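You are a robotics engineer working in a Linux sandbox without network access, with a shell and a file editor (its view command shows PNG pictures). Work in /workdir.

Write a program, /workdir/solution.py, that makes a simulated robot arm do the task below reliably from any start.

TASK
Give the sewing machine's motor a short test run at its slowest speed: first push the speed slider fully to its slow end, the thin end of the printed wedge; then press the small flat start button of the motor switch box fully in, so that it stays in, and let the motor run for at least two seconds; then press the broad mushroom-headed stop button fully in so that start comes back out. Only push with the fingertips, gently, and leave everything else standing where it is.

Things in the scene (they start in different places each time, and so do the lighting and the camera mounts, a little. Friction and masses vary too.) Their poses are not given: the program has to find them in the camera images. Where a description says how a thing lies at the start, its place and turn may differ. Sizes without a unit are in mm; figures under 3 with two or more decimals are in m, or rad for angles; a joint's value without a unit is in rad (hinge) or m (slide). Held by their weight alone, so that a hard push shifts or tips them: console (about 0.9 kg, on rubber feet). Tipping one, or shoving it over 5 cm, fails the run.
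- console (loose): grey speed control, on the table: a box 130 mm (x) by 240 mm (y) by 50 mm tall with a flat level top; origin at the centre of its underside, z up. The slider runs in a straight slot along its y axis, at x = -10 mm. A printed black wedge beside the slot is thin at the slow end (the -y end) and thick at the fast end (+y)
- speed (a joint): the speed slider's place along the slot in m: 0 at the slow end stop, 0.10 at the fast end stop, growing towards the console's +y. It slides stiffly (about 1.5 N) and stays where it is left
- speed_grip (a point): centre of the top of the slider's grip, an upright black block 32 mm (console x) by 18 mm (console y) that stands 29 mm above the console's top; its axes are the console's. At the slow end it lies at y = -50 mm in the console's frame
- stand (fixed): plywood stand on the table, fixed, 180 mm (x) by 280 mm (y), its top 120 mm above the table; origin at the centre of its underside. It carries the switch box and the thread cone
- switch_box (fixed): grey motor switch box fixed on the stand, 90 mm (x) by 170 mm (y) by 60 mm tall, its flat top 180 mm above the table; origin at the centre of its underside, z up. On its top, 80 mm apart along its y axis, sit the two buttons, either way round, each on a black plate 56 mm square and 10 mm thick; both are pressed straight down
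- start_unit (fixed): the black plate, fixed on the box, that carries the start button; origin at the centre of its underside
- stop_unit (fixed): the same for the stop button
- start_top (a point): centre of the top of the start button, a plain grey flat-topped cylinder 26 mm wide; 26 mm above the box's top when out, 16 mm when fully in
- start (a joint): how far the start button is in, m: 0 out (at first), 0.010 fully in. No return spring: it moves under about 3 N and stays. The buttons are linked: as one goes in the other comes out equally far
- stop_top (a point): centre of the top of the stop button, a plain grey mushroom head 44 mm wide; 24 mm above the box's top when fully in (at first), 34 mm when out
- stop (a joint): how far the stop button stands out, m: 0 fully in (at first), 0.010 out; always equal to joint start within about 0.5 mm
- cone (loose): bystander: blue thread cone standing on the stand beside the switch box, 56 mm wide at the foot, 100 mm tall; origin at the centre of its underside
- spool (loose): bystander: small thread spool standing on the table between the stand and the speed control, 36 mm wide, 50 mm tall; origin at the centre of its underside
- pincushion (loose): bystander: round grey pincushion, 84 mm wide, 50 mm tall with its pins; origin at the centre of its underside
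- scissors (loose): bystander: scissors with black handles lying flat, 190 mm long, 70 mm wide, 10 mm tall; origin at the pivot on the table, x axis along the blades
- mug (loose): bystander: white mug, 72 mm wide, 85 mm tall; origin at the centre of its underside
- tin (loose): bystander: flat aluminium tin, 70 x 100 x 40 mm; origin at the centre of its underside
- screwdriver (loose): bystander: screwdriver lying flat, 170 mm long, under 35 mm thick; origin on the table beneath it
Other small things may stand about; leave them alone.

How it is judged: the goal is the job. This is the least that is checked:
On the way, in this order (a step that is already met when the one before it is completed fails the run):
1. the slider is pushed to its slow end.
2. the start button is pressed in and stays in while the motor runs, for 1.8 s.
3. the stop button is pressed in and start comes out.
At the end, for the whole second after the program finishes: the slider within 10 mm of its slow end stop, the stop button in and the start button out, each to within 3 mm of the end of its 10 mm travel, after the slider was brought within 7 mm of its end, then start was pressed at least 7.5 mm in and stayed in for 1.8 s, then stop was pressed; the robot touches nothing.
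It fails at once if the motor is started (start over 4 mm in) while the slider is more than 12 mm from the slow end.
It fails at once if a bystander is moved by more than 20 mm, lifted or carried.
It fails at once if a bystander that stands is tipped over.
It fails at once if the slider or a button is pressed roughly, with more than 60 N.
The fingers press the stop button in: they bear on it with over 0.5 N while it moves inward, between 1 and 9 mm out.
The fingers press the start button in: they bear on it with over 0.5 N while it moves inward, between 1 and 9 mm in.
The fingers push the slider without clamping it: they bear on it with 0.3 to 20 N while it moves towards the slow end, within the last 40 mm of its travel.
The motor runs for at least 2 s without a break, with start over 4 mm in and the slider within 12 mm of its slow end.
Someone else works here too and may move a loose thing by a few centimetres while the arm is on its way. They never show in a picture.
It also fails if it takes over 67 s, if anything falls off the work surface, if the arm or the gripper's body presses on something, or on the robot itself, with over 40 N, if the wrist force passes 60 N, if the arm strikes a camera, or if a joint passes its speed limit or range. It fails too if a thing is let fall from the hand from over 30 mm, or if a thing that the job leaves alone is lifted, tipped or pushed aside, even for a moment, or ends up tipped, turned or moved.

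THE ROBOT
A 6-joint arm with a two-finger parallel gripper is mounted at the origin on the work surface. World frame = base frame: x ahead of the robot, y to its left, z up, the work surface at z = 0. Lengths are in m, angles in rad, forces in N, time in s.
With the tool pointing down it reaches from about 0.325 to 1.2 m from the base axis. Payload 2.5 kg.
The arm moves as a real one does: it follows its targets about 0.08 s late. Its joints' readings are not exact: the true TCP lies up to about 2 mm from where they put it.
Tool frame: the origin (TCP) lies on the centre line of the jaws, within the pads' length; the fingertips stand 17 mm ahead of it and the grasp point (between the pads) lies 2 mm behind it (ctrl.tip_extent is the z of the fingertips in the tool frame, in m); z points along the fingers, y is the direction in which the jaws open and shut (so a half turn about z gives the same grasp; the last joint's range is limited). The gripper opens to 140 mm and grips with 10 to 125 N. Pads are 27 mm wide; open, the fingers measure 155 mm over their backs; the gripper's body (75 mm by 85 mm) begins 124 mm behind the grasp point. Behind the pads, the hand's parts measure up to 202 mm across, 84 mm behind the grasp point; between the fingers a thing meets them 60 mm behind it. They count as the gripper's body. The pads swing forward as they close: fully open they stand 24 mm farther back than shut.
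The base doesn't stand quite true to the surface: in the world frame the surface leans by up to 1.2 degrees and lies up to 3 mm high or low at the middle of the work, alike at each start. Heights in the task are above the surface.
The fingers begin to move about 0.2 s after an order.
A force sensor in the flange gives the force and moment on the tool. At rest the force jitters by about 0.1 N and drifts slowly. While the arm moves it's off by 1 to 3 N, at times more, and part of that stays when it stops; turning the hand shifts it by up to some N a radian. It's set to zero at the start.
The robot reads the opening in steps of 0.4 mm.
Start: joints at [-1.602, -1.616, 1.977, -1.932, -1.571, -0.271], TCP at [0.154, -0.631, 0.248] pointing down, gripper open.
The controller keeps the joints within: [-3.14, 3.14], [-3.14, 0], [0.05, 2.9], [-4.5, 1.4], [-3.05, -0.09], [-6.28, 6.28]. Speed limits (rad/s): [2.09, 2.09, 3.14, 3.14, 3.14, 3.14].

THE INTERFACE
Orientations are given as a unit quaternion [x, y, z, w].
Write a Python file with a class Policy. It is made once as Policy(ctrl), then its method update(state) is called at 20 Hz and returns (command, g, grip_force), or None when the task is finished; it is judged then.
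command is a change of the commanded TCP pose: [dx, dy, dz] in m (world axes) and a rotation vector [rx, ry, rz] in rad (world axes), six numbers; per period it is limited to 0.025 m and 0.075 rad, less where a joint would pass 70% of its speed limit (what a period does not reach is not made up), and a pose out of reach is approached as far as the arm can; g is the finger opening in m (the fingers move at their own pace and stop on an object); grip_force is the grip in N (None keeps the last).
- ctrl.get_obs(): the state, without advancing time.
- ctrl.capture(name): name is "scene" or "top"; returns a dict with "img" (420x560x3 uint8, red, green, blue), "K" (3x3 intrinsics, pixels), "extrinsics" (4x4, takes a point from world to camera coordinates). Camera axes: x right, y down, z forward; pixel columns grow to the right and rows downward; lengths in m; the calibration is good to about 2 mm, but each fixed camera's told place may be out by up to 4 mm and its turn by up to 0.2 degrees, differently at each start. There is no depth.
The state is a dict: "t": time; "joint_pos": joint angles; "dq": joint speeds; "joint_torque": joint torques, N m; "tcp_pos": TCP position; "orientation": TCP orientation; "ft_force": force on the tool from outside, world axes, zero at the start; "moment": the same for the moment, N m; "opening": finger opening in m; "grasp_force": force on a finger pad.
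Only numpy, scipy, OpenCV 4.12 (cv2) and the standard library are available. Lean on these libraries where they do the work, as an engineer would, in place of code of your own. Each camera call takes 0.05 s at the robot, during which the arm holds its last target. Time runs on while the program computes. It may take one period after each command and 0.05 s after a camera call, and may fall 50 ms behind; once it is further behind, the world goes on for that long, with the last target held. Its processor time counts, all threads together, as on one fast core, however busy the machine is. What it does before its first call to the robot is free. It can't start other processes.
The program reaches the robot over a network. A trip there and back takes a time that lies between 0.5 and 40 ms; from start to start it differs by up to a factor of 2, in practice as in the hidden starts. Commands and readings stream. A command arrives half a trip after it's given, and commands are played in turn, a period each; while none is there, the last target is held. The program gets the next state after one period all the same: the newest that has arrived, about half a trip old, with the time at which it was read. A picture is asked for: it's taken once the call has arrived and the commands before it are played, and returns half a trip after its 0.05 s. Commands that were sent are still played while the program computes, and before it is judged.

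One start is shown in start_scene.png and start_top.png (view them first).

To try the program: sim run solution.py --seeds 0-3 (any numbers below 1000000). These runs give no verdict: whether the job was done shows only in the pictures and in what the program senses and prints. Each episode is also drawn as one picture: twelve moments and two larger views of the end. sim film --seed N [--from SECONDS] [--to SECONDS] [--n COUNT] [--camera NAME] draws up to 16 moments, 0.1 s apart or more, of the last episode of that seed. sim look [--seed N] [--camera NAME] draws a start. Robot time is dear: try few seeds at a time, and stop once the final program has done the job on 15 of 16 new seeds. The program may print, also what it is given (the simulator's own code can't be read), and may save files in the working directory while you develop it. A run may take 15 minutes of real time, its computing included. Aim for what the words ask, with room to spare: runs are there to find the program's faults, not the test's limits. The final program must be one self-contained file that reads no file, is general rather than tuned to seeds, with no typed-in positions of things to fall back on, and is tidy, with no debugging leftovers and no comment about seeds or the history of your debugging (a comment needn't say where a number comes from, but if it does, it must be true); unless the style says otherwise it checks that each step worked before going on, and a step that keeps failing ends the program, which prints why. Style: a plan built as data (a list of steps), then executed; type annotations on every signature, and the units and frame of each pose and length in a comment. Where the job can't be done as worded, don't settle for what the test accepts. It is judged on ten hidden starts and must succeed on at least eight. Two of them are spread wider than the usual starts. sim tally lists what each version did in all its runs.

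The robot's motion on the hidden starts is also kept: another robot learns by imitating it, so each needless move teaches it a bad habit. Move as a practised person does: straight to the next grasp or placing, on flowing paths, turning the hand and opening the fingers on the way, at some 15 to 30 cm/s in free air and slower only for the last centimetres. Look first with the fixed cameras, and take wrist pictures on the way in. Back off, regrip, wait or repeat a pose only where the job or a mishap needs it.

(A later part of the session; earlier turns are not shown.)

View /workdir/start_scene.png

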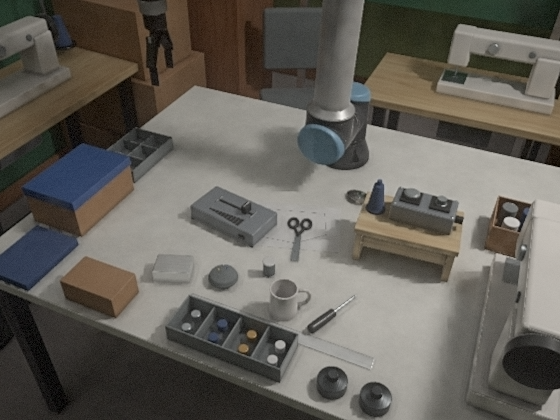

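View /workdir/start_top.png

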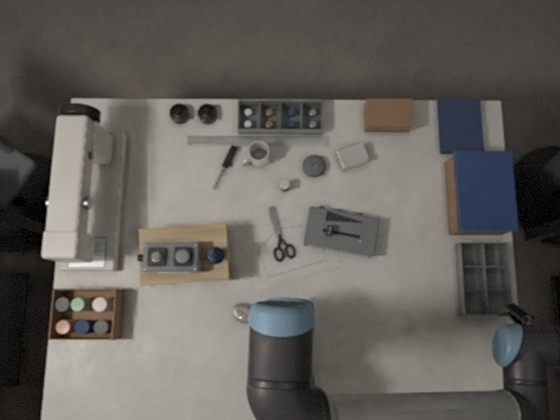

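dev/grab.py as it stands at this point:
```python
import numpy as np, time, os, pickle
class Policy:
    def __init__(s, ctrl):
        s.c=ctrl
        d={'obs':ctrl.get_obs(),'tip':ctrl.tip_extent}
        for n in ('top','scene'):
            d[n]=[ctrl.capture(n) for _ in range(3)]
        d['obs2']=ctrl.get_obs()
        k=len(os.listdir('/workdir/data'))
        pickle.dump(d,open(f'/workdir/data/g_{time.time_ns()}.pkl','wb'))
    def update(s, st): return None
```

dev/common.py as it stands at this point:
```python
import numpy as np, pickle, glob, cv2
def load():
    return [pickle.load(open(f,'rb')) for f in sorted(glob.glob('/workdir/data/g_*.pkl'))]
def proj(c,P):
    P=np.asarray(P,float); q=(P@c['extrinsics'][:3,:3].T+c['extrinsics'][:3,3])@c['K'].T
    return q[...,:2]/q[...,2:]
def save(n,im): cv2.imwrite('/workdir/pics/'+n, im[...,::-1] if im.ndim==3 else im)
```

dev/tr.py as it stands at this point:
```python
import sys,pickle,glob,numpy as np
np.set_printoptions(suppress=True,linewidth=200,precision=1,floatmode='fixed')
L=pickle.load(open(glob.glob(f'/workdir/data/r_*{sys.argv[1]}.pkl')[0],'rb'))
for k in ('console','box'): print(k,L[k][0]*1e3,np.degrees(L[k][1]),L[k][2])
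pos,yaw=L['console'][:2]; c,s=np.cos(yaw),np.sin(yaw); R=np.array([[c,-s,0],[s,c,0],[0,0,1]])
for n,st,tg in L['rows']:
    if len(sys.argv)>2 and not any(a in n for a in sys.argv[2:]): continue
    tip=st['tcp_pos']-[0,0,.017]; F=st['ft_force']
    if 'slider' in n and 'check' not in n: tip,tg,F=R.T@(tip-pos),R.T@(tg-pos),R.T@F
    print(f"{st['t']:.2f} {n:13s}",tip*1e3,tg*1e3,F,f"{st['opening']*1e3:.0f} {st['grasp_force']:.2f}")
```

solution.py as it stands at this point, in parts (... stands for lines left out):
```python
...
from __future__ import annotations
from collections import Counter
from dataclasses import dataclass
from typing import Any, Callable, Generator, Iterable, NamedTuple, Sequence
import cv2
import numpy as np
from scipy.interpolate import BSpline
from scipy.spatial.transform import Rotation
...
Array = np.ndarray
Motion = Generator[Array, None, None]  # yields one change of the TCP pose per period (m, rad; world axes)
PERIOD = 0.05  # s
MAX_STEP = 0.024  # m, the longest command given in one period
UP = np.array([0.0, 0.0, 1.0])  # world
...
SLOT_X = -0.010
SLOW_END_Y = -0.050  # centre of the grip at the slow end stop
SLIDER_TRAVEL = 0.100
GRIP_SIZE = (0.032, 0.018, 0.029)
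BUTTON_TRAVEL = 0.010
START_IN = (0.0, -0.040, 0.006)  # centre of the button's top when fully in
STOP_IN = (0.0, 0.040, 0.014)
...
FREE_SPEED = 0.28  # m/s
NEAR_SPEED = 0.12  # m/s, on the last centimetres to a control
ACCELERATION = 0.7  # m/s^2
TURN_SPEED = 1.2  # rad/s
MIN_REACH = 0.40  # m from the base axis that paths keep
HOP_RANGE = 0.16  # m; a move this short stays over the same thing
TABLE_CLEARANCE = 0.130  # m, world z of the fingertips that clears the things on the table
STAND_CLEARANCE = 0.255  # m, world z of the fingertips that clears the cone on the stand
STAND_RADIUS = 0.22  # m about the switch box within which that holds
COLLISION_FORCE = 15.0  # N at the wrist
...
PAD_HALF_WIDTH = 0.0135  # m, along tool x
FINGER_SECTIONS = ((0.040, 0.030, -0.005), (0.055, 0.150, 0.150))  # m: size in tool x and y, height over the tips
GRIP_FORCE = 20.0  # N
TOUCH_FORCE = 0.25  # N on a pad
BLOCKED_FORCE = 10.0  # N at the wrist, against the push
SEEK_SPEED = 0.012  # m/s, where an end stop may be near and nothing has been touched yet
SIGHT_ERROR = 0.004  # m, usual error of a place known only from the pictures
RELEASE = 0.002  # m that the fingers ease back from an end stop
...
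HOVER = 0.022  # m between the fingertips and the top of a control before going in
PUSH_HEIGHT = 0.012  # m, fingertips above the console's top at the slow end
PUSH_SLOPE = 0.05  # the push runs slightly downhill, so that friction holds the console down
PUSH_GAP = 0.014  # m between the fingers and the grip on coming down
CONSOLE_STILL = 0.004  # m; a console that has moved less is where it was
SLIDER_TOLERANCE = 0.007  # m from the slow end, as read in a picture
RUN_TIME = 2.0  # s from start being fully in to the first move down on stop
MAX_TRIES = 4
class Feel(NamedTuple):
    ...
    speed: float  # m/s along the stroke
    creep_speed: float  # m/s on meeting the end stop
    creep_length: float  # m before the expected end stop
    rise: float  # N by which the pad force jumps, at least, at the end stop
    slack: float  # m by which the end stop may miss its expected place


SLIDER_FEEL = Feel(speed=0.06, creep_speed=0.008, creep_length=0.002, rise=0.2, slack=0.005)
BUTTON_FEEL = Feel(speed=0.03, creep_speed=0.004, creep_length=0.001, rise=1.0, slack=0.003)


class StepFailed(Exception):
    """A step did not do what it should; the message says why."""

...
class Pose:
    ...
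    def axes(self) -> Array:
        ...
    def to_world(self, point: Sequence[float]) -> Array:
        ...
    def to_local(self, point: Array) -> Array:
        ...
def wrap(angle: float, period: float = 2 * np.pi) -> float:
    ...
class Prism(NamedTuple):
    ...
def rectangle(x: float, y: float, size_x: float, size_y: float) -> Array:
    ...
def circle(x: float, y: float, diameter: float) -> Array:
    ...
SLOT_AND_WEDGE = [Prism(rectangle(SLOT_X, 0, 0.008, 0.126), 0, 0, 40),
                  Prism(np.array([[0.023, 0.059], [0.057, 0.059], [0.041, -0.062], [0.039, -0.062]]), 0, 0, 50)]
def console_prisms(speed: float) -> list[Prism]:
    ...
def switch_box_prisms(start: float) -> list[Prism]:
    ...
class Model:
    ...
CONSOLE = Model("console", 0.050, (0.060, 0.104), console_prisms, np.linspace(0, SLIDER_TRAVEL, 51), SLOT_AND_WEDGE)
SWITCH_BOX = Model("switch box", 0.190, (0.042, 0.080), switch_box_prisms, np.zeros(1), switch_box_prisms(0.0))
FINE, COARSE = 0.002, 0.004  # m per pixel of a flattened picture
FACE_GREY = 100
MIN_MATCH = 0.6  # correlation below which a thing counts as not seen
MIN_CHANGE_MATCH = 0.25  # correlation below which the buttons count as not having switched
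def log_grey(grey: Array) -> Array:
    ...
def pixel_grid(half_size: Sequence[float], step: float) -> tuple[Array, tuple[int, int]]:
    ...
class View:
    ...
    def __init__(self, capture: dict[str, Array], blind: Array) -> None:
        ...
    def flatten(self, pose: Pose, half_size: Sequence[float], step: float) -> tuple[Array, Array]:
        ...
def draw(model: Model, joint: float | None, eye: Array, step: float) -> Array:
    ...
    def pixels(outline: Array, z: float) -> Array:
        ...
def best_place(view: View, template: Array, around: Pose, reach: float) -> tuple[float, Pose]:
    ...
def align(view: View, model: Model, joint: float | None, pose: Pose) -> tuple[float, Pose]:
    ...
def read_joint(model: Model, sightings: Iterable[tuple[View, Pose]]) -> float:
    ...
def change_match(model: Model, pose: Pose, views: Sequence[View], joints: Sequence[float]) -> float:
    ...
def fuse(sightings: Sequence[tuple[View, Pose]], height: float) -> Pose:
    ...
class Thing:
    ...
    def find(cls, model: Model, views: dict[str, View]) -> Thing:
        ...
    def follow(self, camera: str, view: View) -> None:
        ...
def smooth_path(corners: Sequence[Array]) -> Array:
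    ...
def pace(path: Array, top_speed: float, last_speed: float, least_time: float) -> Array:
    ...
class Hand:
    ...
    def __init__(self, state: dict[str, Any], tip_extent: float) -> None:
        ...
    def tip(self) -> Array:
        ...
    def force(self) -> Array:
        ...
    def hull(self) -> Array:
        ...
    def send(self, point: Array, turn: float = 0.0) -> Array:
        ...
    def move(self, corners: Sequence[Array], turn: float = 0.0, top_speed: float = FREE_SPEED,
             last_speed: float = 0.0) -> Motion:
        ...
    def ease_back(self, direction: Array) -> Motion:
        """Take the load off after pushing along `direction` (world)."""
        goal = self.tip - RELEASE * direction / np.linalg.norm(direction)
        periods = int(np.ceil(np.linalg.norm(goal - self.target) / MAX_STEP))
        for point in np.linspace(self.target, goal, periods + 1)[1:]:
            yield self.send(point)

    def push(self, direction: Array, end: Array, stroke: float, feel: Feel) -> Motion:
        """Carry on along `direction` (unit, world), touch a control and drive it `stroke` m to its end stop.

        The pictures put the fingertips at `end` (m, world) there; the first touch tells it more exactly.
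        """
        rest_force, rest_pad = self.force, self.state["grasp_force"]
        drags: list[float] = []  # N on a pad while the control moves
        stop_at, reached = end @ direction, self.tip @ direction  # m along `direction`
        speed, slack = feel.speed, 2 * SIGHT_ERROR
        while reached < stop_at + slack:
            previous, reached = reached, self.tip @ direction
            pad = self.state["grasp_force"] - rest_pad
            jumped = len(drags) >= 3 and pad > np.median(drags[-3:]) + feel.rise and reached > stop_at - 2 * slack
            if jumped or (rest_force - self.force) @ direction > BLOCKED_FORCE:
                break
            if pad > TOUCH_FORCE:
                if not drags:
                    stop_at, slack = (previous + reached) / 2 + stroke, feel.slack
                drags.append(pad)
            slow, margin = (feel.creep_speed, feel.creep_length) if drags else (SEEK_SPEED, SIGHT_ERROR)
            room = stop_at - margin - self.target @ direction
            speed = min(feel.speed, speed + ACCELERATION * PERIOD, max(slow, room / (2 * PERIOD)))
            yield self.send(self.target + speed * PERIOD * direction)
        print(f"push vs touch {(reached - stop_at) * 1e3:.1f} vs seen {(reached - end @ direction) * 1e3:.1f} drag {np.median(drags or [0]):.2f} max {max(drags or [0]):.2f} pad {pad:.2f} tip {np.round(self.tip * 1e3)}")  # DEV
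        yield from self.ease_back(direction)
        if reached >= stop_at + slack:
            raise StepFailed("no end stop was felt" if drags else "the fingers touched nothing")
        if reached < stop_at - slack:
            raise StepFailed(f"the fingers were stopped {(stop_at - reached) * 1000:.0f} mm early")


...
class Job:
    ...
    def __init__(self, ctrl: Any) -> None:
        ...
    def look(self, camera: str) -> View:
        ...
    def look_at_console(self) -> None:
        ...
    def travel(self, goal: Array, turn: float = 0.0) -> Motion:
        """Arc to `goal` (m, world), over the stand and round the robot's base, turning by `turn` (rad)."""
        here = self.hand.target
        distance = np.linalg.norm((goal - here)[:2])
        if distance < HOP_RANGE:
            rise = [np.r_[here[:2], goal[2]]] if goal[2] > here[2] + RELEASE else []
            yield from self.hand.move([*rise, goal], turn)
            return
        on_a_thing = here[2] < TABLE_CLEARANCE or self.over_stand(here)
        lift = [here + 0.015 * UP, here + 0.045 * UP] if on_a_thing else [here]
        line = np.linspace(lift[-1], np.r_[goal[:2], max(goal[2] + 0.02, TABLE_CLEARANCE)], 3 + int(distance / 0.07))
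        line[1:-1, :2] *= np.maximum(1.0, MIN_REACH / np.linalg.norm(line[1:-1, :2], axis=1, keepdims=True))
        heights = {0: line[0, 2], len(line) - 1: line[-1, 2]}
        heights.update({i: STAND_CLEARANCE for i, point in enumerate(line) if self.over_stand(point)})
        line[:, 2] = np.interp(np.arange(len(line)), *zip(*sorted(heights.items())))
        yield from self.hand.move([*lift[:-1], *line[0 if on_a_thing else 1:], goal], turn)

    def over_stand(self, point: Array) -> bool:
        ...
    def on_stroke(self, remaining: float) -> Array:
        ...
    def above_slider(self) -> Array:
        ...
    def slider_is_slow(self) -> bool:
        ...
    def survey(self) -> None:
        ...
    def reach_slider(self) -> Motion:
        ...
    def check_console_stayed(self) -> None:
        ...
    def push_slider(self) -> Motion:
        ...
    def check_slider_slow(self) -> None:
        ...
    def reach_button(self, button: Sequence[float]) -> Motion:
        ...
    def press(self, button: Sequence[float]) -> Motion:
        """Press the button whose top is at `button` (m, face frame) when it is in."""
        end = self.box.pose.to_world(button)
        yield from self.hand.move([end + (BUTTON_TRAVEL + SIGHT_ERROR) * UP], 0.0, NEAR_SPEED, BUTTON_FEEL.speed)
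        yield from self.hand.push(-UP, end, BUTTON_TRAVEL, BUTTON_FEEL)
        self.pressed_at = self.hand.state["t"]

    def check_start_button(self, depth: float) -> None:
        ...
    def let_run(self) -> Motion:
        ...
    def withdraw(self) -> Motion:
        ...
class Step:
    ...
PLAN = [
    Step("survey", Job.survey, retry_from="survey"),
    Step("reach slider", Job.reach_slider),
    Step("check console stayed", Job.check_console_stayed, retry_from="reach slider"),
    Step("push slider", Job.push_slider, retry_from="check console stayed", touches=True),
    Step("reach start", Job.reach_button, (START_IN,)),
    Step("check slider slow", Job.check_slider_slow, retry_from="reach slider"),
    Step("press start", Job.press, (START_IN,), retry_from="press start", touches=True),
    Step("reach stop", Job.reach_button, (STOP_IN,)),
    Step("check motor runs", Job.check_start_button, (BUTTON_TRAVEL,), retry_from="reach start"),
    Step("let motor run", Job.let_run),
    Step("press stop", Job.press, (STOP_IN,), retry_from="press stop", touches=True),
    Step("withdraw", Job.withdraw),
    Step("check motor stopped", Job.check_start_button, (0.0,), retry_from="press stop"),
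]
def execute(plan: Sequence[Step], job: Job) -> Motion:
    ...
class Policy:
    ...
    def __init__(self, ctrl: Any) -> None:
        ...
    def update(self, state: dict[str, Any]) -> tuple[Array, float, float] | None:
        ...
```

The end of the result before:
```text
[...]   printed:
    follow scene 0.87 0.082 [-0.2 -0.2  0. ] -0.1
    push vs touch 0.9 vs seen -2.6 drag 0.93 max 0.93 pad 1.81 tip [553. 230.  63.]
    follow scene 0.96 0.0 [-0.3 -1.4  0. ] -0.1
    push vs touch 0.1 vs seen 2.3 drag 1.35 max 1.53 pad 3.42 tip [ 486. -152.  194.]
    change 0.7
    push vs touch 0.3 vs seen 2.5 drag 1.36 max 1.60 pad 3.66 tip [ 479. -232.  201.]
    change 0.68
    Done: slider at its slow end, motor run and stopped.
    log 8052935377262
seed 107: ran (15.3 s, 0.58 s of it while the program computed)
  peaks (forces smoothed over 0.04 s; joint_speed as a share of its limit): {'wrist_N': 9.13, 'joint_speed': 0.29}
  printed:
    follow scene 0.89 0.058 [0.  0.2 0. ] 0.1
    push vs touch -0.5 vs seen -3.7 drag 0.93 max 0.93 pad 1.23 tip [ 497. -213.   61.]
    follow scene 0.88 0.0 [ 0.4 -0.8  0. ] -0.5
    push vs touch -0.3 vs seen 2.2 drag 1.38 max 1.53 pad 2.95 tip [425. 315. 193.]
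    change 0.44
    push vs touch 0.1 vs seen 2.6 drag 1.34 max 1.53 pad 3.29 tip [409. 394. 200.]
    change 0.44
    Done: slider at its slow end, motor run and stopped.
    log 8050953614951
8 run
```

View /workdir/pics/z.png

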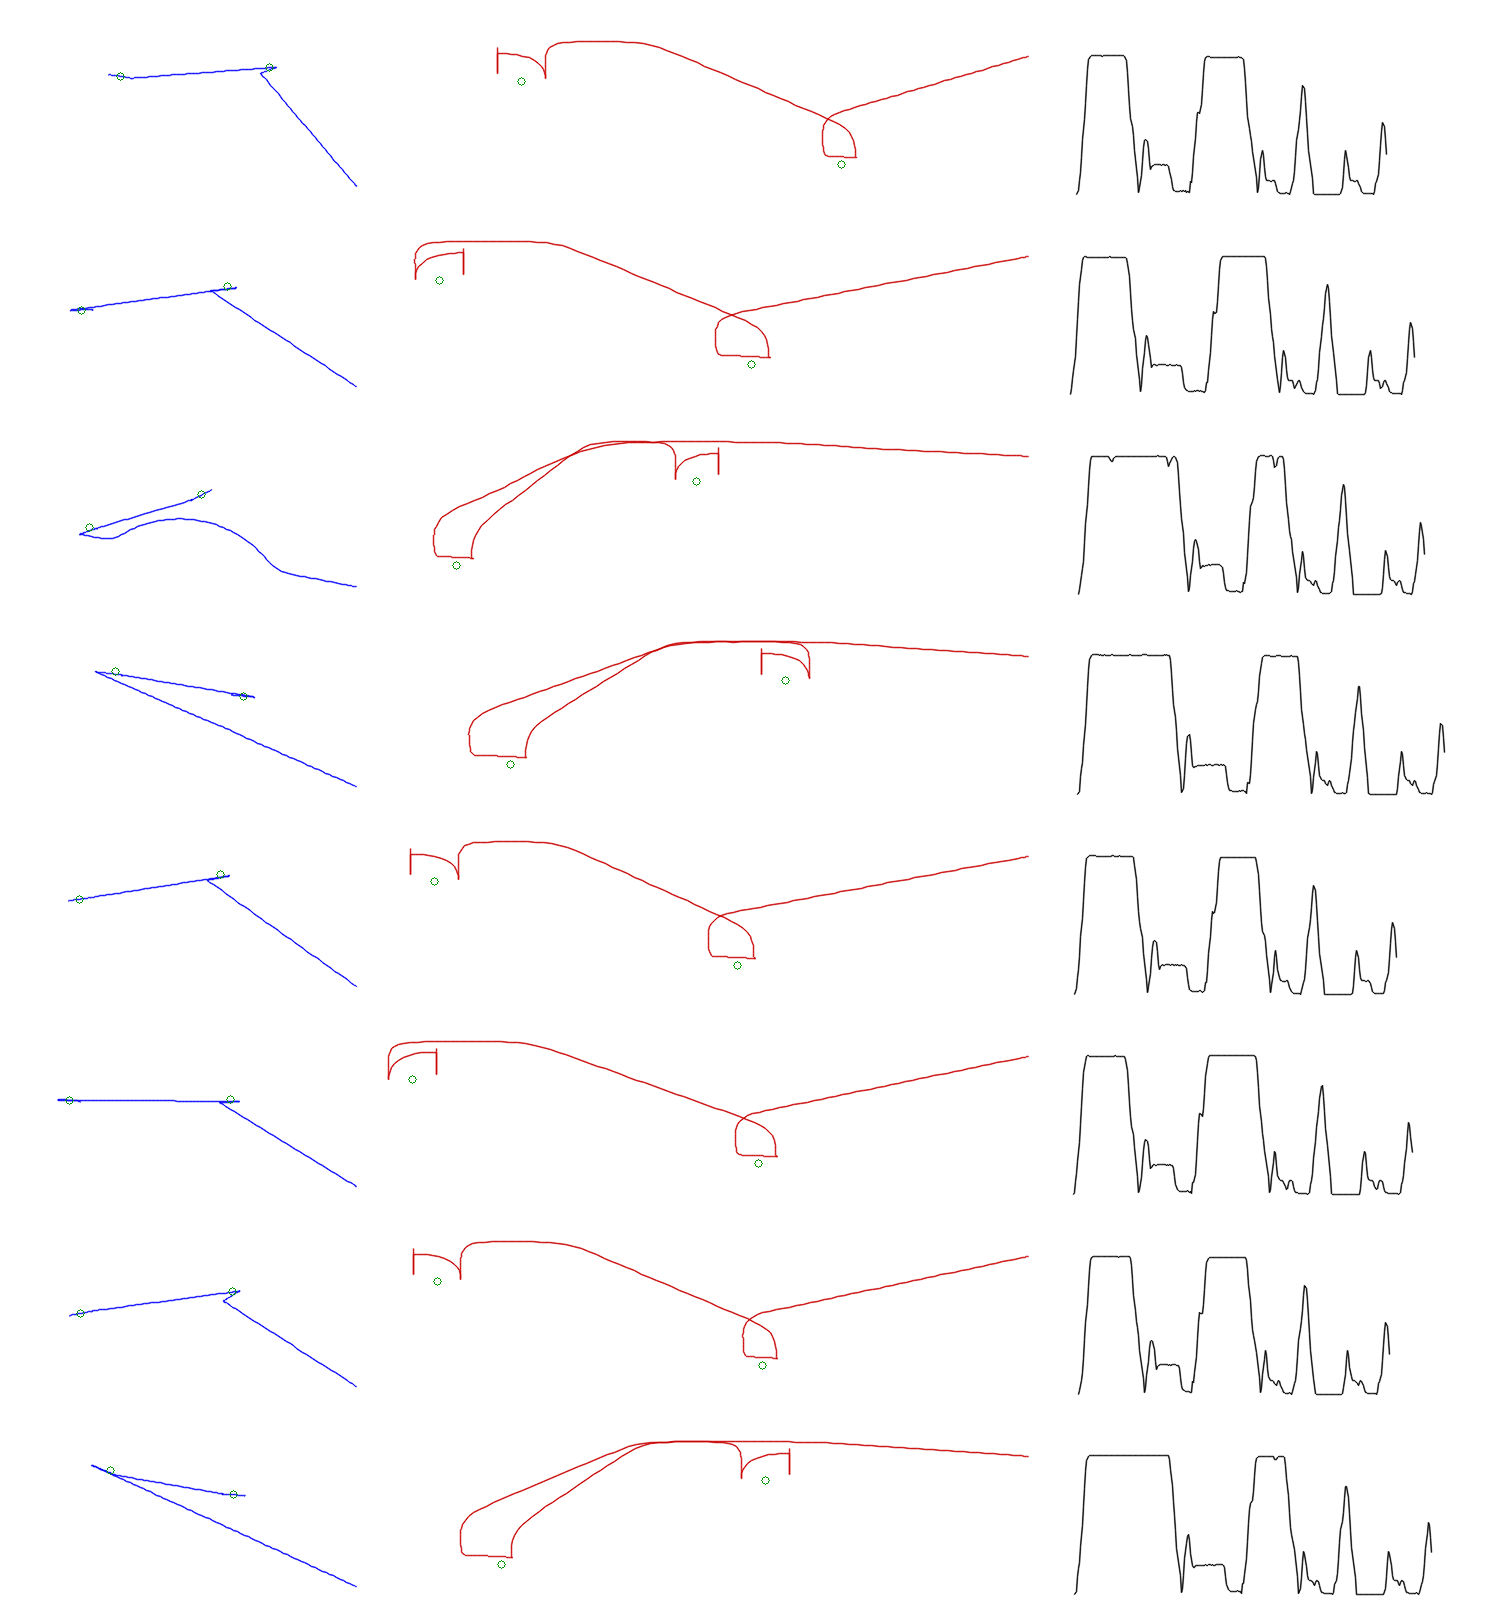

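```bash
cd /workdir; python3 - <<'E'
s=open('solution.py').read()
def rep(a,b):
    global s
    assert s.count(a)==1,(s.count(a),a)
    s=s.replace(a,b)
rep('''        line[1:-1, :2] *= np.maximum(1.0, MIN_REACH / np.linalg.norm(line[1:-1, :2], axis=1, keepdims=True))
''','''        nearest = min(line[1:-1, :2], key=np.linalg.norm)  # to the base axis
        bow = nearest * max(MIN_REACH / np.linalg.norm(nearest) - 1, 0.0)
        line[:, :2] += np.outer(np.sin(np.linspace(0, np.pi, len(line))), bow)
''')
rep("rise=0.2, slack=0.005","rise=0.2, slack=0.007")
rep("creep_length=0.002","creep_length=0.0015")
rep("(SEEK_SPEED, SIGHT_ERROR)","(SEEK_SPEED, SIGHT_ERROR / 2)")
rep("feel: Feel) -> Motion:","feel: Feel) -> Generator[Array, None, float]:")
rep("tells it more exactly.\n","tells it more exactly.\n        Returns how far (m) beyond `end` the end stop was.\n")
rep('''mm early")
''','''mm early")
        return float(reached - end @ direction)
''')
rep('''        yield from self.hand.push(-UP, end, BUTTON_TRAVEL, BUTTON_FEEL)
''','''        lower_by = yield from self.hand.push(-UP, end, BUTTON_TRAVEL, BUTTON_FEEL)
        self.box.pose = Pose(self.box.pose.pos - lower_by * UP, self.box.pose.yaw)
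''')
open('solution.py','w').write(s)
E
sed -i 's/range(3)/range(1)/' dev/grab.py; sim run dev/grab.py --seeds 200-259 | grep -c ran; cd dev; cat > t8.py <<'E'
import sys; sys.path.insert(0,'/workdir')
from common import *; from solution import *; import time
D=load(); out=[]; tiles=[]
for i,d in enumerate(D):
    h=Hand(d['obs'],.017).hull(); v={n:View(d[n][0],h) for n in('top','scene')}; r=f'{i}'
    for M in (CONSOLE,SWITCH_BOX):
        try: th=Thing.find(M,v)
        except StepFailed as e: r+=' FAIL '+str(e); continue
        t=draw(M,None,100*UP,COARSE)
        c=sorted([best_place(v['top'],t,Pose(np.array([.55,0,M.height]),y),.72) for y in np.radians(np.arange(-180,180,10))],key=lambda a:-a[0])
        good=[np.linalg.norm((p.pos-th.pose.pos)[:2])<.025 for _,p in c]
        sc=[align(v[n],M,th.joint,th.seen_at[n])[0] for n in v]
        fl=[align(v[n],M,th.joint,Pose(th.seen_at[n].pos,th.seen_at[n].yaw+np.pi))[0] for n in v]
        r+=f' | {np.round(th.pose.pos*1e3)} {np.degrees(th.pose.yaw):4.0f} j{th.joint:.3f} rank {good.index(True)} {c[good.index(True)][0]:.2f}/{c[good.index(False)][0]:.2f} cc {sc[0]:.2f} {sc[1]:.2f} flipmargin {sum(sc)-sum(fl):.2f}'
        if M is SWITCH_BOX: tiles.append(np.clip((np.exp(v['top'].flatten(th.seen_at['top'],(.05,.09),.001)[0])-10)*1.7,0,255).astype(np.uint8))
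    print(r)
save('z.png',np.vstack([np.hstack(tiles[k:k+14]) for k in range(0,84,14)]))
ims=[]
for f in sorted(glob.glob('/workdir/data/r_*')):
    L=pickle.load(open(f,'rb')); ims.append(np.clip(128+2*(L['final']['scene']['img'].astype(int)-L['caps'][1][2]['img']),0,255).astype(np.uint8)[100:380:1,60:500:1])
ims=ims[-16:]; save('z2.png',np.vstack([np.hstack(ims[k:k+4]) for k in range(0,16,4)]))
E
python3 t8.py
```

View /workdir/pics/z.png

View /workdir/pics/z2.png

```text
60
0 | [ 456. -295.   52.]   -1 j0.056 rank 0 0.83/0.69 cc 0.91 0.95 flipmargin 1.50 | [564. 167. 192.]  -22 j0.000 rank 0 0.77/0.62 cc 0.86 0.78 flipmargin 0.25
1 | [430. 182.  49.]   -1 j0.072 rank 0 0.79/0.65 cc 0.87 0.94 flipmargin 1.81 | [ 414. -314.  188.] -167 j0.000 rank 0 0.72/0.59 cc 0.82 0.87 flipmargin 0.24
2 | [ 414. -285.   50.]  -44 j0.072 rank 0 0.79/0.62 cc 0.91 0.95 flipmargin 1.87 | [594. 169. 190.]  143 j0.000 rank 0 0.75/0.59 cc 0.86 0.72 flipmargin 0.23
3 | [609. 134.  50.]  -39 j0.092 rank 0 0.78/0.63 cc 0.86 0.87 flipmargin 1.74 | [ 420. -272.  189.]  -22 j0.000 rank 0 0.78/0.61 cc 0.83 0.79 flipmargin 0.29
4 | [ 522. -177.   50.]  -17 j0.056 rank 0 0.83/0.65 cc 0.90 0.95 flipmargin 1.55 | [580. 357. 190.]  164 j0.000 rank 0 0.62/0.59 cc 0.79 0.84 flipmargin 0.18
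5 | [536. 204.  50.]  -16 j0.072 rank 0 0.67/0.66 cc 0.80 0.92 flipmargin 1.71 | [ 534. -284.  190.]   -3 j0.000 rank 0 0.70/0.59 cc 0.82 0.80 flipmargin 0.23
6 | [465. 190.  50.]   19 j0.050 rank 0 0.77/0.64 cc 0.82 0.91 flipmargin 1.73 | [ 476. -272.  190.]   -6 j0.000 rank 0 0.79/0.57 cc 0.85 0.87 flipmargin 0.28
7 | [ 547. -258.   49.]   -8 j0.048 rank 0 0.83/0.67 cc 0.89 0.89 flipmargin 1.32 | [496. 239. 189.]  169 j0.000 rank 0 0.80/0.61 cc 0.81 0.76 flipmargin 0.24
8 | [ 597. -316.   49.]   -7 j0.084 rank 0 0.81/0.63 cc 0.91 0.93 flipmargin 1.84 | [553. 244. 189.]    4 j0.000 rank 0 0.66/0.59 cc 0.78 0.79 flipmargin 0.25
9 | [617. 302.  51.]   13 j0.062 rank 0 0.68/0.62 cc 0.80 0.92 flipmargin 1.72 | [ 554. -107.  190.]  176 j0.000 rank 0 0.77/0.57 cc 0.84 0.90 flipmargin 0.27
10 | [ 339. -330.   48.]  -11 j0.076 rank 0 0.82/0.63 cc 0.89 0.95 flipmargin 1.84 | [630. 113. 189.]  143 j0.000 rank 0 0.76/0.58 cc 0.85 0.79 flipmargin 0.26
11 | [406. 333.  49.]    2 j0.076 rank 0 0.78/0.62 cc 0.84 0.92 flipmargin 1.76 | [ 597. -147.  189.]    5 j0.000 rank 0 0.72/0.67 cc 0.87 0.87 flipmargin 0.23
12 | [ 446. -123.   49.]    0 j0.062 rank 0 0.75/0.62 cc 0.79 0.93 flipmargin 1.72 | [310. 346. 189.] -176 j0.000 rank 0 0.65/0.61 cc 0.79 0.81 flipmargin 0.16
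13 | [607. 296.  51.]  -34 j0.086 rank 0 0.71/0.63 cc 0.86 0.95 flipmargin 1.81 | [ 474. -142.  190.]  -23 j0.000 rank 0 0.77/0.59 cc 0.86 0.87 flipmargin 0.22
14 | [639. 306.  50.]    4 j0.080 rank 0 0.66/0.65 cc 0.80 0.91 flipmargin 1.71 | [ 572. -131.  189.]    6 j0.000 rank 0 0.74/0.60 cc 0.87 0.84 flipmargin 0.30
15 | [ 515. -181.   49.]   -1 j0.046 rank 0 0.78/0.65 cc 0.84 0.96 flipmargin 1.47 | [491. 387. 189.]  173 j0.000 rank 0 0.64/0.54 cc 0.82 0.88 flipmargin 0.16
16 | [523. 311.  49.]   18 j0.096 rank 0 0.76/0.65 cc 0.87 0.92 flipmargin 1.79 | [ 549. -181.  188.]   -7 j0.000 rank 0 0.78/0.56 cc 0.88 0.88 flipmargin 0.30
17 | [ 466. -241.   48.]    7 j0.054 rank 0 0.82/0.65 cc 0.91 0.93 flipmargin 1.42 | [482. 264. 189.]   -7 j0.000 rank 0 0.78/0.60 cc 0.88 0.83 flipmargin 0.27
18 | [552. 228.  49.]  -13 j0.056 rank 0 0.70/0.60 cc 0.81 0.93 flipmargin 1.50 | [ 455. -231.  189.]  156 j0.000 rank 0 0.78/0.61 cc 0.82 0.86 flipmargin 0.28
19 | [583. 268.  51.]  -13 j0.072 rank 0 0.73/0.64 cc 0.86 0.92 flipmargin 1.78 | [ 476. -189.  191.]  151 j0.000 rank 0 0.85/0.54 cc 0.89 0.81 flipmargin 0.26
20 | [539. 245.  49.]    5 j0.082 rank 0 0.71/0.63 cc 0.84 0.90 flipmargin 1.74 | [ 398. -217.  189.]  -20 j0.000 rank 0 0.80/0.56 cc 0.84 0.79 flipmargin 0.20
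21 | [ 617. -246.   51.]   -3 j0.088 rank 0 0.83/0.63 cc 0.90 0.95 flipmargin 1.85 | [514. 233. 191.]    9 j0.000 rank 0 0.78/0.56 cc 0.88 0.85 flipmargin 0.27
22 | [552. 303.  50.]   20 j0.078 rank 0 0.83/0.67 cc 0.91 0.90 flipmargin 1.81 | [593. -97. 190.] -172 j0.000 rank 0 0.89/0.67 cc 0.87 0.84 flipmargin 0.24
23 | [ 453. -151.   50.]  -20 j0.088 rank 0 0.82/0.65 cc 0.89 0.93 flipmargin 1.82 | [524. 350. 190.]  156 j0.000 rank 0 0.72/0.55 cc 0.85 0.86 flipmargin 0.22
24 | [ 491. -129.   49.]   -3 j0.094 rank 0 0.77/0.63 cc 0.85 0.92 flipmargin 1.77 | [542. 349. 189.]   -5 j0.000 rank 4 0.56/0.59 cc 0.78 0.82 flipmargin 0.21
25 | [ 494. -215.   50.]    5 j0.050 rank 0 0.69/0.64 cc 0.84 0.94 flipmargin 1.42 | [602. 294. 190.]  174 j0.000 rank 0 0.69/0.59 cc 0.83 0.85 flipmargin 0.27
26 | [ 569. -266.   49.]  -12 j0.098 rank 0 0.82/0.64 cc 0.89 0.96 flipmargin 1.85 | [628. 260. 189.]  -20 j0.000 rank 0 0.73/0.58 cc 0.85 0.89 flipmargin 0.23
27 | [ 397. -253.   50.]  -15 j0.046 rank 0 0.77/0.65 cc 0.91 0.94 flipmargin 1.30 | [584. 236. 190.]  -18 j0.000 rank 0 0.82/0.64 cc 0.90 0.86 flipmargin 0.29
28 | [ 483. -250.   50.]   -3 j0.082 rank 0 0.80/0.64 cc 0.88 0.91 flipmargin 1.79 | [466. 314. 190.]   -5 j0.000 rank 0 0.71/0.58 cc 0.87 0.85 flipmargin 0.27
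29 | [ 480. -306.   51.]  -18 j0.078 rank 0 0.85/0.62 cc 0.91 0.94 flipmargin 1.85 | [537. 224. 191.]   -9 j0.000 rank 0 0.71/0.60 cc 0.80 0.84 flipmargin 0.24
30 | [ 648. -110.   50.]   51 j0.086 rank 0 0.83/0.58 cc 0.90 0.93 flipmargin 1.83 | [354. 347. 189.]   34 j0.000 rank 0 0.70/0.56 cc 0.86 0.84 flipmargin 0.24
31 | [ 542. -205.   51.]    4 j0.098 rank 0 0.70/0.64 cc 0.80 0.80 flipmargin 0.91 | [396. 301. 190.] -166 j0.000 rank 0 0.82/0.57 cc 0.88 0.81 flipmargin 0.22
32 | [ 496. -206.   49.]   35 j0.096 rank 0 0.75/0.57 cc 0.89 0.92 flipmargin 1.81 | [355. 290. 189.] -172 j0.000 rank 0 0.75/0.58 cc 0.81 0.76 flipmargin 0.22
33 | [588. 311.  50.]   12 j0.060 rank 0 0.79/0.65 cc 0.90 0.90 flipmargin 1.80 | [ 644. -158.  190.] -159 j0.000 rank 0 0.86/0.61 cc 0.89 0.85 flipmargin 0.29
34 | [578. 235.  50.]    5 j0.084 rank 0 0.73/0.65 cc 0.91 0.93 flipmargin 1.84 | [ 527. -204.  190.]  156 j0.000 rank 0 0.77/0.64 cc 0.88 0.88 flipmargin 0.16
35 | [ 408. -320.   50.]   -2 j0.068 rank 0 0.79/0.65 cc 0.85 0.94 flipmargin 1.80 | [457. 158. 190.]  179 j0.000 rank 0 0.76/0.58 cc 0.82 0.85 flipmargin 0.25
36 | [527. 125.  51.]    0 j0.076 rank 0 0.74/0.65 cc 0.83 0.90 flipmargin 1.73 | [ 447. -331.  191.]    3 j0.000 rank 0 0.77/0.54 cc 0.84 0.87 flipmargin 0.34
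37 | [576. 135.  49.]  -38 j0.046 rank 0 0.81/0.66 cc 0.90 0.95 flipmargin 1.45 | [ 396. -270.  189.]  -24 j0.000 rank 0 0.77/0.60 cc 0.85 0.86 flipmargin 0.22
38 | [ 383. -280.   49.]  -38 j0.068 rank 0 0.78/0.63 cc 0.88 0.94 flipmargin 1.82 | [481. 209. 190.]   -3 j0.000 rank 0 0.72/0.59 cc 0.80 0.80 flipmargin 0.23
39 | [ 539. -367.   49.]    5 j0.082 rank 0 0.73/0.63 cc 0.87 0.96 flipmargin 1.82 | [550. 149. 189.]    8 j0.000 rank 0 0.75/0.62 cc 0.87 0.88 flipmargin 0.30
40 | [ 430. -296.   50.]  -29 j0.062 rank 0 0.83/0.64 cc 0.88 0.96 flipmargin 1.48 | [658. 148. 191.]  -22 j0.000 rank 0 0.64/0.56 cc 0.79 0.84 flipmargin 0.26
41 | [ 441. -232.   49.]  -11 j0.082 rank 0 0.73/0.63 cc 0.81 0.94 flipmargin 1.74 | [638. 241. 190.]  -12 j0.000 rank 0 0.71/0.54 cc 0.85 0.86 flipmargin 0.26
42 | [ 585. -161.   50.]   10 j0.068 rank 0 0.83/0.60 cc 0.88 0.89 flipmargin 1.77 | [390. 359. 190.] -152 j0.000 rank 0 0.73/0.57 cc 0.81 0.81 flipmargin 0.20
43 | [511. 171.  49.]  -11 j0.092 rank 0 0.81/0.66 cc 0.90 0.91 flipmargin 1.81 | [ 489. -256.  190.] -163 j0.000 rank 0 0.86/0.58 cc 0.86 0.88 flipmargin 0.25
44 | [396. 257.  50.]   40 j0.086 rank 0 0.75/0.54 cc 0.84 0.88 flipmargin 1.72 | [ 467. -165.  190.] -147 j0.000 rank 0 0.70/0.62 cc 0.80 0.79 flipmargin 0.27
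45 | [ 378. -339.   49.]  -16 j0.060 rank 0 0.70/0.66 cc 0.88 0.96 flipmargin 1.84 | [408. 137. 189.]    1 j0.000 rank 0 0.78/0.64 cc 0.86 0.86 flipmargin 0.26
46 | [406. 167.  49.]   15 j0.084 rank 0 0.70/0.62 cc 0.84 0.88 flipmargin 1.73 | [ 559. -314.  190.] -159 j0.000 rank 0 0.77/0.56 cc 0.80 0.85 flipmargin 0.24
47 | [430. 348.  50.]   27 j0.068 rank 0 0.69/0.60 cc 0.83 0.92 flipmargin 1.75 | [ 595. -102.  190.] -160 j0.000 rank 0 0.85/0.57 cc 0.89 0.85 flipmargin 0.25
48 | [519. 188.  50.]   -1 j0.090 rank 0 0.77/0.62 cc 0.85 0.92 flipmargin 1.77 | [ 378. -221.  190.]  -34 j0.000 rank 0 0.72/0.57 cc 0.83 0.79 flipmargin 0.25
49 | [ 426. -281.   49.]    6 j0.050 rank 0 0.77/0.65 cc 0.91 0.94 flipmargin 1.49 | [480. 204. 189.]  -16 j0.000 rank 0 0.71/0.58 cc 0.88 0.90 flipmargin 0.23
50 | [681. 214.  50.]    5 j0.060 rank 0 0.78/0.66 cc 0.91 0.82 flipmargin 1.73 | [ 561. -239.  190.]  158 j0.000 rank 0 0.88/0.62 cc 0.89 0.83 flipmargin 0.15
51 | [ 387. -371.   50.]  -30 j0.092 rank 0 0.82/0.58 cc 0.87 0.93 flipmargin 1.80 | [480. 184. 190.]    3 j0.000 rank 0 0.65/0.59 cc 0.78 0.77 flipmargin 0.25
52 | [ 509. -232.   50.]   25 j0.076 rank 0 0.75/0.66 cc 0.90 0.92 flipmargin 1.82 | [488. 300. 190.]   -1 j0.000 rank 0 0.79/0.67 cc 0.86 0.84 flipmargin 0.27
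53 | [ 658. -160.   49.]   15 j0.088 rank 0 0.70/0.59 cc 0.84 0.91 flipmargin 1.75 | [480. 370. 188.] -164 j0.000 rank 0 0.69/0.57 cc 0.81 0.79 flipmargin 0.22
54 | [472. 219.  50.]    6 j0.068 rank 0 0.68/0.62 cc 0.83 0.90 flipmargin 1.73 | [ 415. -208.  190.]    4 j0.000 rank 0 0.71/0.62 cc 0.80 0.83 flipmargin 0.24
55 | [527. 190.  51.]  -22 j0.070 rank 0 0.77/0.65 cc 0.90 0.87 flipmargin 1.77 | [ 466. -295.  190.]  -12 j0.000 rank 0 0.85/0.61 cc 0.86 0.78 flipmargin 0.31
56 | [687. 136.  50.]  -27 j0.062 rank 0 0.77/0.63 cc 0.88 0.91 flipmargin 1.58 | [ 487. -310.  189.]  -29 j0.000 rank 0 0.82/0.60 cc 0.86 0.78 flipmargin 0.25
57 | [512. 141.  50.]   -9 j0.080 rank 0 0.76/0.63 cc 0.84 0.92 flipmargin 1.76 | [ 490. -300.  190.]  177 j0.000 rank 0 0.85/0.59 cc 0.84 0.79 flipmargin 0.23
58 | [ 497. -326.   50.]  -10 j0.058 rank 0 0.78/0.64 cc 0.88 0.97 flipmargin 1.46 | [484. 183. 190.]  175 j0.000 rank 0 0.73/0.56 cc 0.86 0.82 flipmargin 0.23
59 | [541. 174.  51.]   -3 j0.060 rank 0 0.81/0.65 cc 0.89 0.87 flipmargin 1.47 | [ 615. -259.  191.]   -2 j0.000 rank 0 0.83/0.57 cc 0.86 0.76 flipmargin 0.31
60 | [645.  99.  49.]  -16 j0.092 rank 0 0.66/0.65 cc 0.80 0.94 flipmargin 1.74 | [ 468. -304.  188.]  163 j0.000 rank 0 0.74/0.59 cc 0.82 0.84 flipmargin 0.26
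61 | [ 599. -326.   51.]   -9 j0.070 rank 0 0.84/0.65 cc 0.91 0.83 flipmargin 1.75 | [534. 201. 191.] -175 j0.000 rank 0 0.75/0.56 cc 0.82 0.82 flipmargin 0.26
62 | [ 456. -252.   49.]  -14 j0.060 rank 0 0.79/0.68 cc 0.90 0.95 flipmargin 1.48 | [476. 283. 189.] -180 j0.000 rank 0 0.70/0.61 cc 0.78 0.83 flipmargin 0.24
63 | [ 460. -274.   50.]  -44 j0.060 rank 0 0.75/0.62 cc 0.87 0.93 flipmargin 1.46 | [612. 234. 190.]  -31 j0.000 rank 0 0.66/0.59 cc 0.80 0.74 flipmargin 0.23
64 | [597. 140.  49.]    8 j0.088 rank 0 0.76/0.63 cc 0.83 0.89 flipmargin 1.72 | [ 566. -308.  189.] -180 j0.000 rank 0 0.84/0.60 cc 0.84 0.85 flipmargin 0.24
65 | [453. 315.  49.]   10 j0.050 rank 0 0.71/0.63 cc 0.81 0.90 flipmargin 1.71 | [ 529. -127.  190.] -170 j0.000 rank 0 0.83/0.69 cc 0.86 0.84 flipmargin 0.24
66 | [490. 235.  50.]    4 j0.092 rank 0 0.69/0.64 cc 0.80 0.89 flipmargin 1.70 | [ 537. -268.  190.]  169 j0.000 rank 0 0.90/0.72 cc 0.90 0.88 flipmargin 0.28
67 | [514. 366.  50.]    6 j0.090 rank 0 0.70/0.64 cc 0.81 0.92 flipmargin 1.73 | [ 450. -133.  190.] -172 j0.000 rank 0 0.87/0.62 cc 0.89 0.88 flipmargin 0.27
68 | [466. 306.  51.]  -24 j0.092 rank 0 0.73/0.64 cc 0.88 0.93 flipmargin 1.81 | [ 415. -174.  191.]  175 j0.000 rank 0 0.80/0.60 cc 0.86 0.89 flipmargin 0.25
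69 | [419. 283.  48.]   15 j0.048 rank 0 0.65/0.56 cc 0.84 0.90 flipmargin 1.48 | [ 618. -131.  189.] -163 j0.000 rank 0 0.80/0.63 cc 0.83 0.85 flipmargin 0.26
70 | [ 487. -308.   49.]    1 j0.054 rank 0 0.77/0.66 cc 0.78 0.93 flipmargin 1.34 | [615. 214. 190.]   -9 j0.000 rank 0 0.73/0.57 cc 0.85 0.85 flipmargin 0.27
71 | [ 454. -203.   49.]   22 j0.068 rank 0 0.77/0.62 cc 0.83 0.94 flipmargin 1.76 | [371. 340. 189.]   17 j0.000 rank 0 0.66/0.56 cc 0.81 0.81 flipmargin 0.22
72 | [ 513. -325.   49.]    6 j0.080 rank 0 0.73/0.59 cc 0.86 0.95 flipmargin 1.81 | [471. 220. 189.] -173 j0.000 rank 0 0.74/0.59 cc 0.82 0.78 flipmargin 0.25
73 | [ 617. -211.   50.]   20 j0.070 rank 0 0.81/0.62 cc 0.92 0.93 flipmargin 1.85 | [456. 272. 190.]    7 j0.000 rank 0 0.70/0.63 cc 0.89 0.84 flipmargin 0.27
74 | [524. 274.  49.]  -18 j0.096 rank 0 0.81/0.65 cc 0.90 0.92 flipmargin 1.82 | [ 446. -186.  189.]  152 j0.000 rank 0 0.86/0.59 cc 0.88 0.73 flipmargin 0.21
75 | [ 507. -252.   50.]   -5 j0.082 rank 0 0.80/0.61 cc 0.89 0.94 flipmargin 1.83 | [385. 306. 190.]    6 j0.000 rank 0 0.64/0.58 cc 0.80 0.78 flipmargin 0.20
76 | [ 555. -321.   50.]   -9 j0.078 rank 0 0.81/0.62 cc 0.89 0.93 flipmargin 1.82 | [523. 192. 189.]   11 j0.000 rank 0 0.67/0.58 cc 0.77 0.76 flipmargin 0.23
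77 | [345. 340.  50.]   35 j0.052 rank 0 0.63/0.60 cc 0.79 0.92 flipmargin 1.35 | [524. -84. 190.] -164 j0.000 rank 0 0.87/0.62 cc 0.87 0.89 flipmargin 0.28
78 | [ 558. -157.   48.]   -9 j0.070 rank 0 0.83/0.66 cc 0.89 0.78 flipmargin 1.48 | [580. 366. 188.] -173 j0.000 rank 0 0.79/0.62 cc 0.84 0.79 flipmargin 0.21
79 | [564. 315.  50.]   10 j0.068 rank 0 0.68/0.65 cc 0.77 0.91 flipmargin 1.68 | [ 464. -115.  190.]   -9 j0.000 rank 0 0.81/0.61 cc 0.86 0.88 flipmargin 0.23
80 | [ 369. -326.   50.]   15 j0.058 rank 0 0.73/0.65 cc 0.89 0.92 flipmargin 1.45 | [492. 231. 190.]   -8 j0.000 rank 0 0.70/0.54 cc 0.84 0.79 flipmargin 0.26
81 | [435. 230.  50.]   11 j0.084 rank 0 0.74/0.59 cc 0.82 0.89 flipmargin 1.71 | [ 543. -220.  190.] -179 j0.000 rank 0 0.76/0.60 cc 0.83 0.83 flipmargin 0.27
82 | [459. 253.  49.]    8 j0.054 rank 0 0.75/0.64 cc 0.80 0.90 flipmargin 1.70 | [ 460. -247.  189.] -163 j0.000 rank 0 0.87/0.66 cc 0.88 0.86 flipmargin 0.27
83 | [ 525. -264.   50.]    3 j0.060 rank 0 0.74/0.62 cc 0.85 0.95 flipmargin 1.80 | [560. 233. 190.]    2 j0.000 rank 0 0.71/0.61 cc 0.85 0.89 flipmargin 0.25
```

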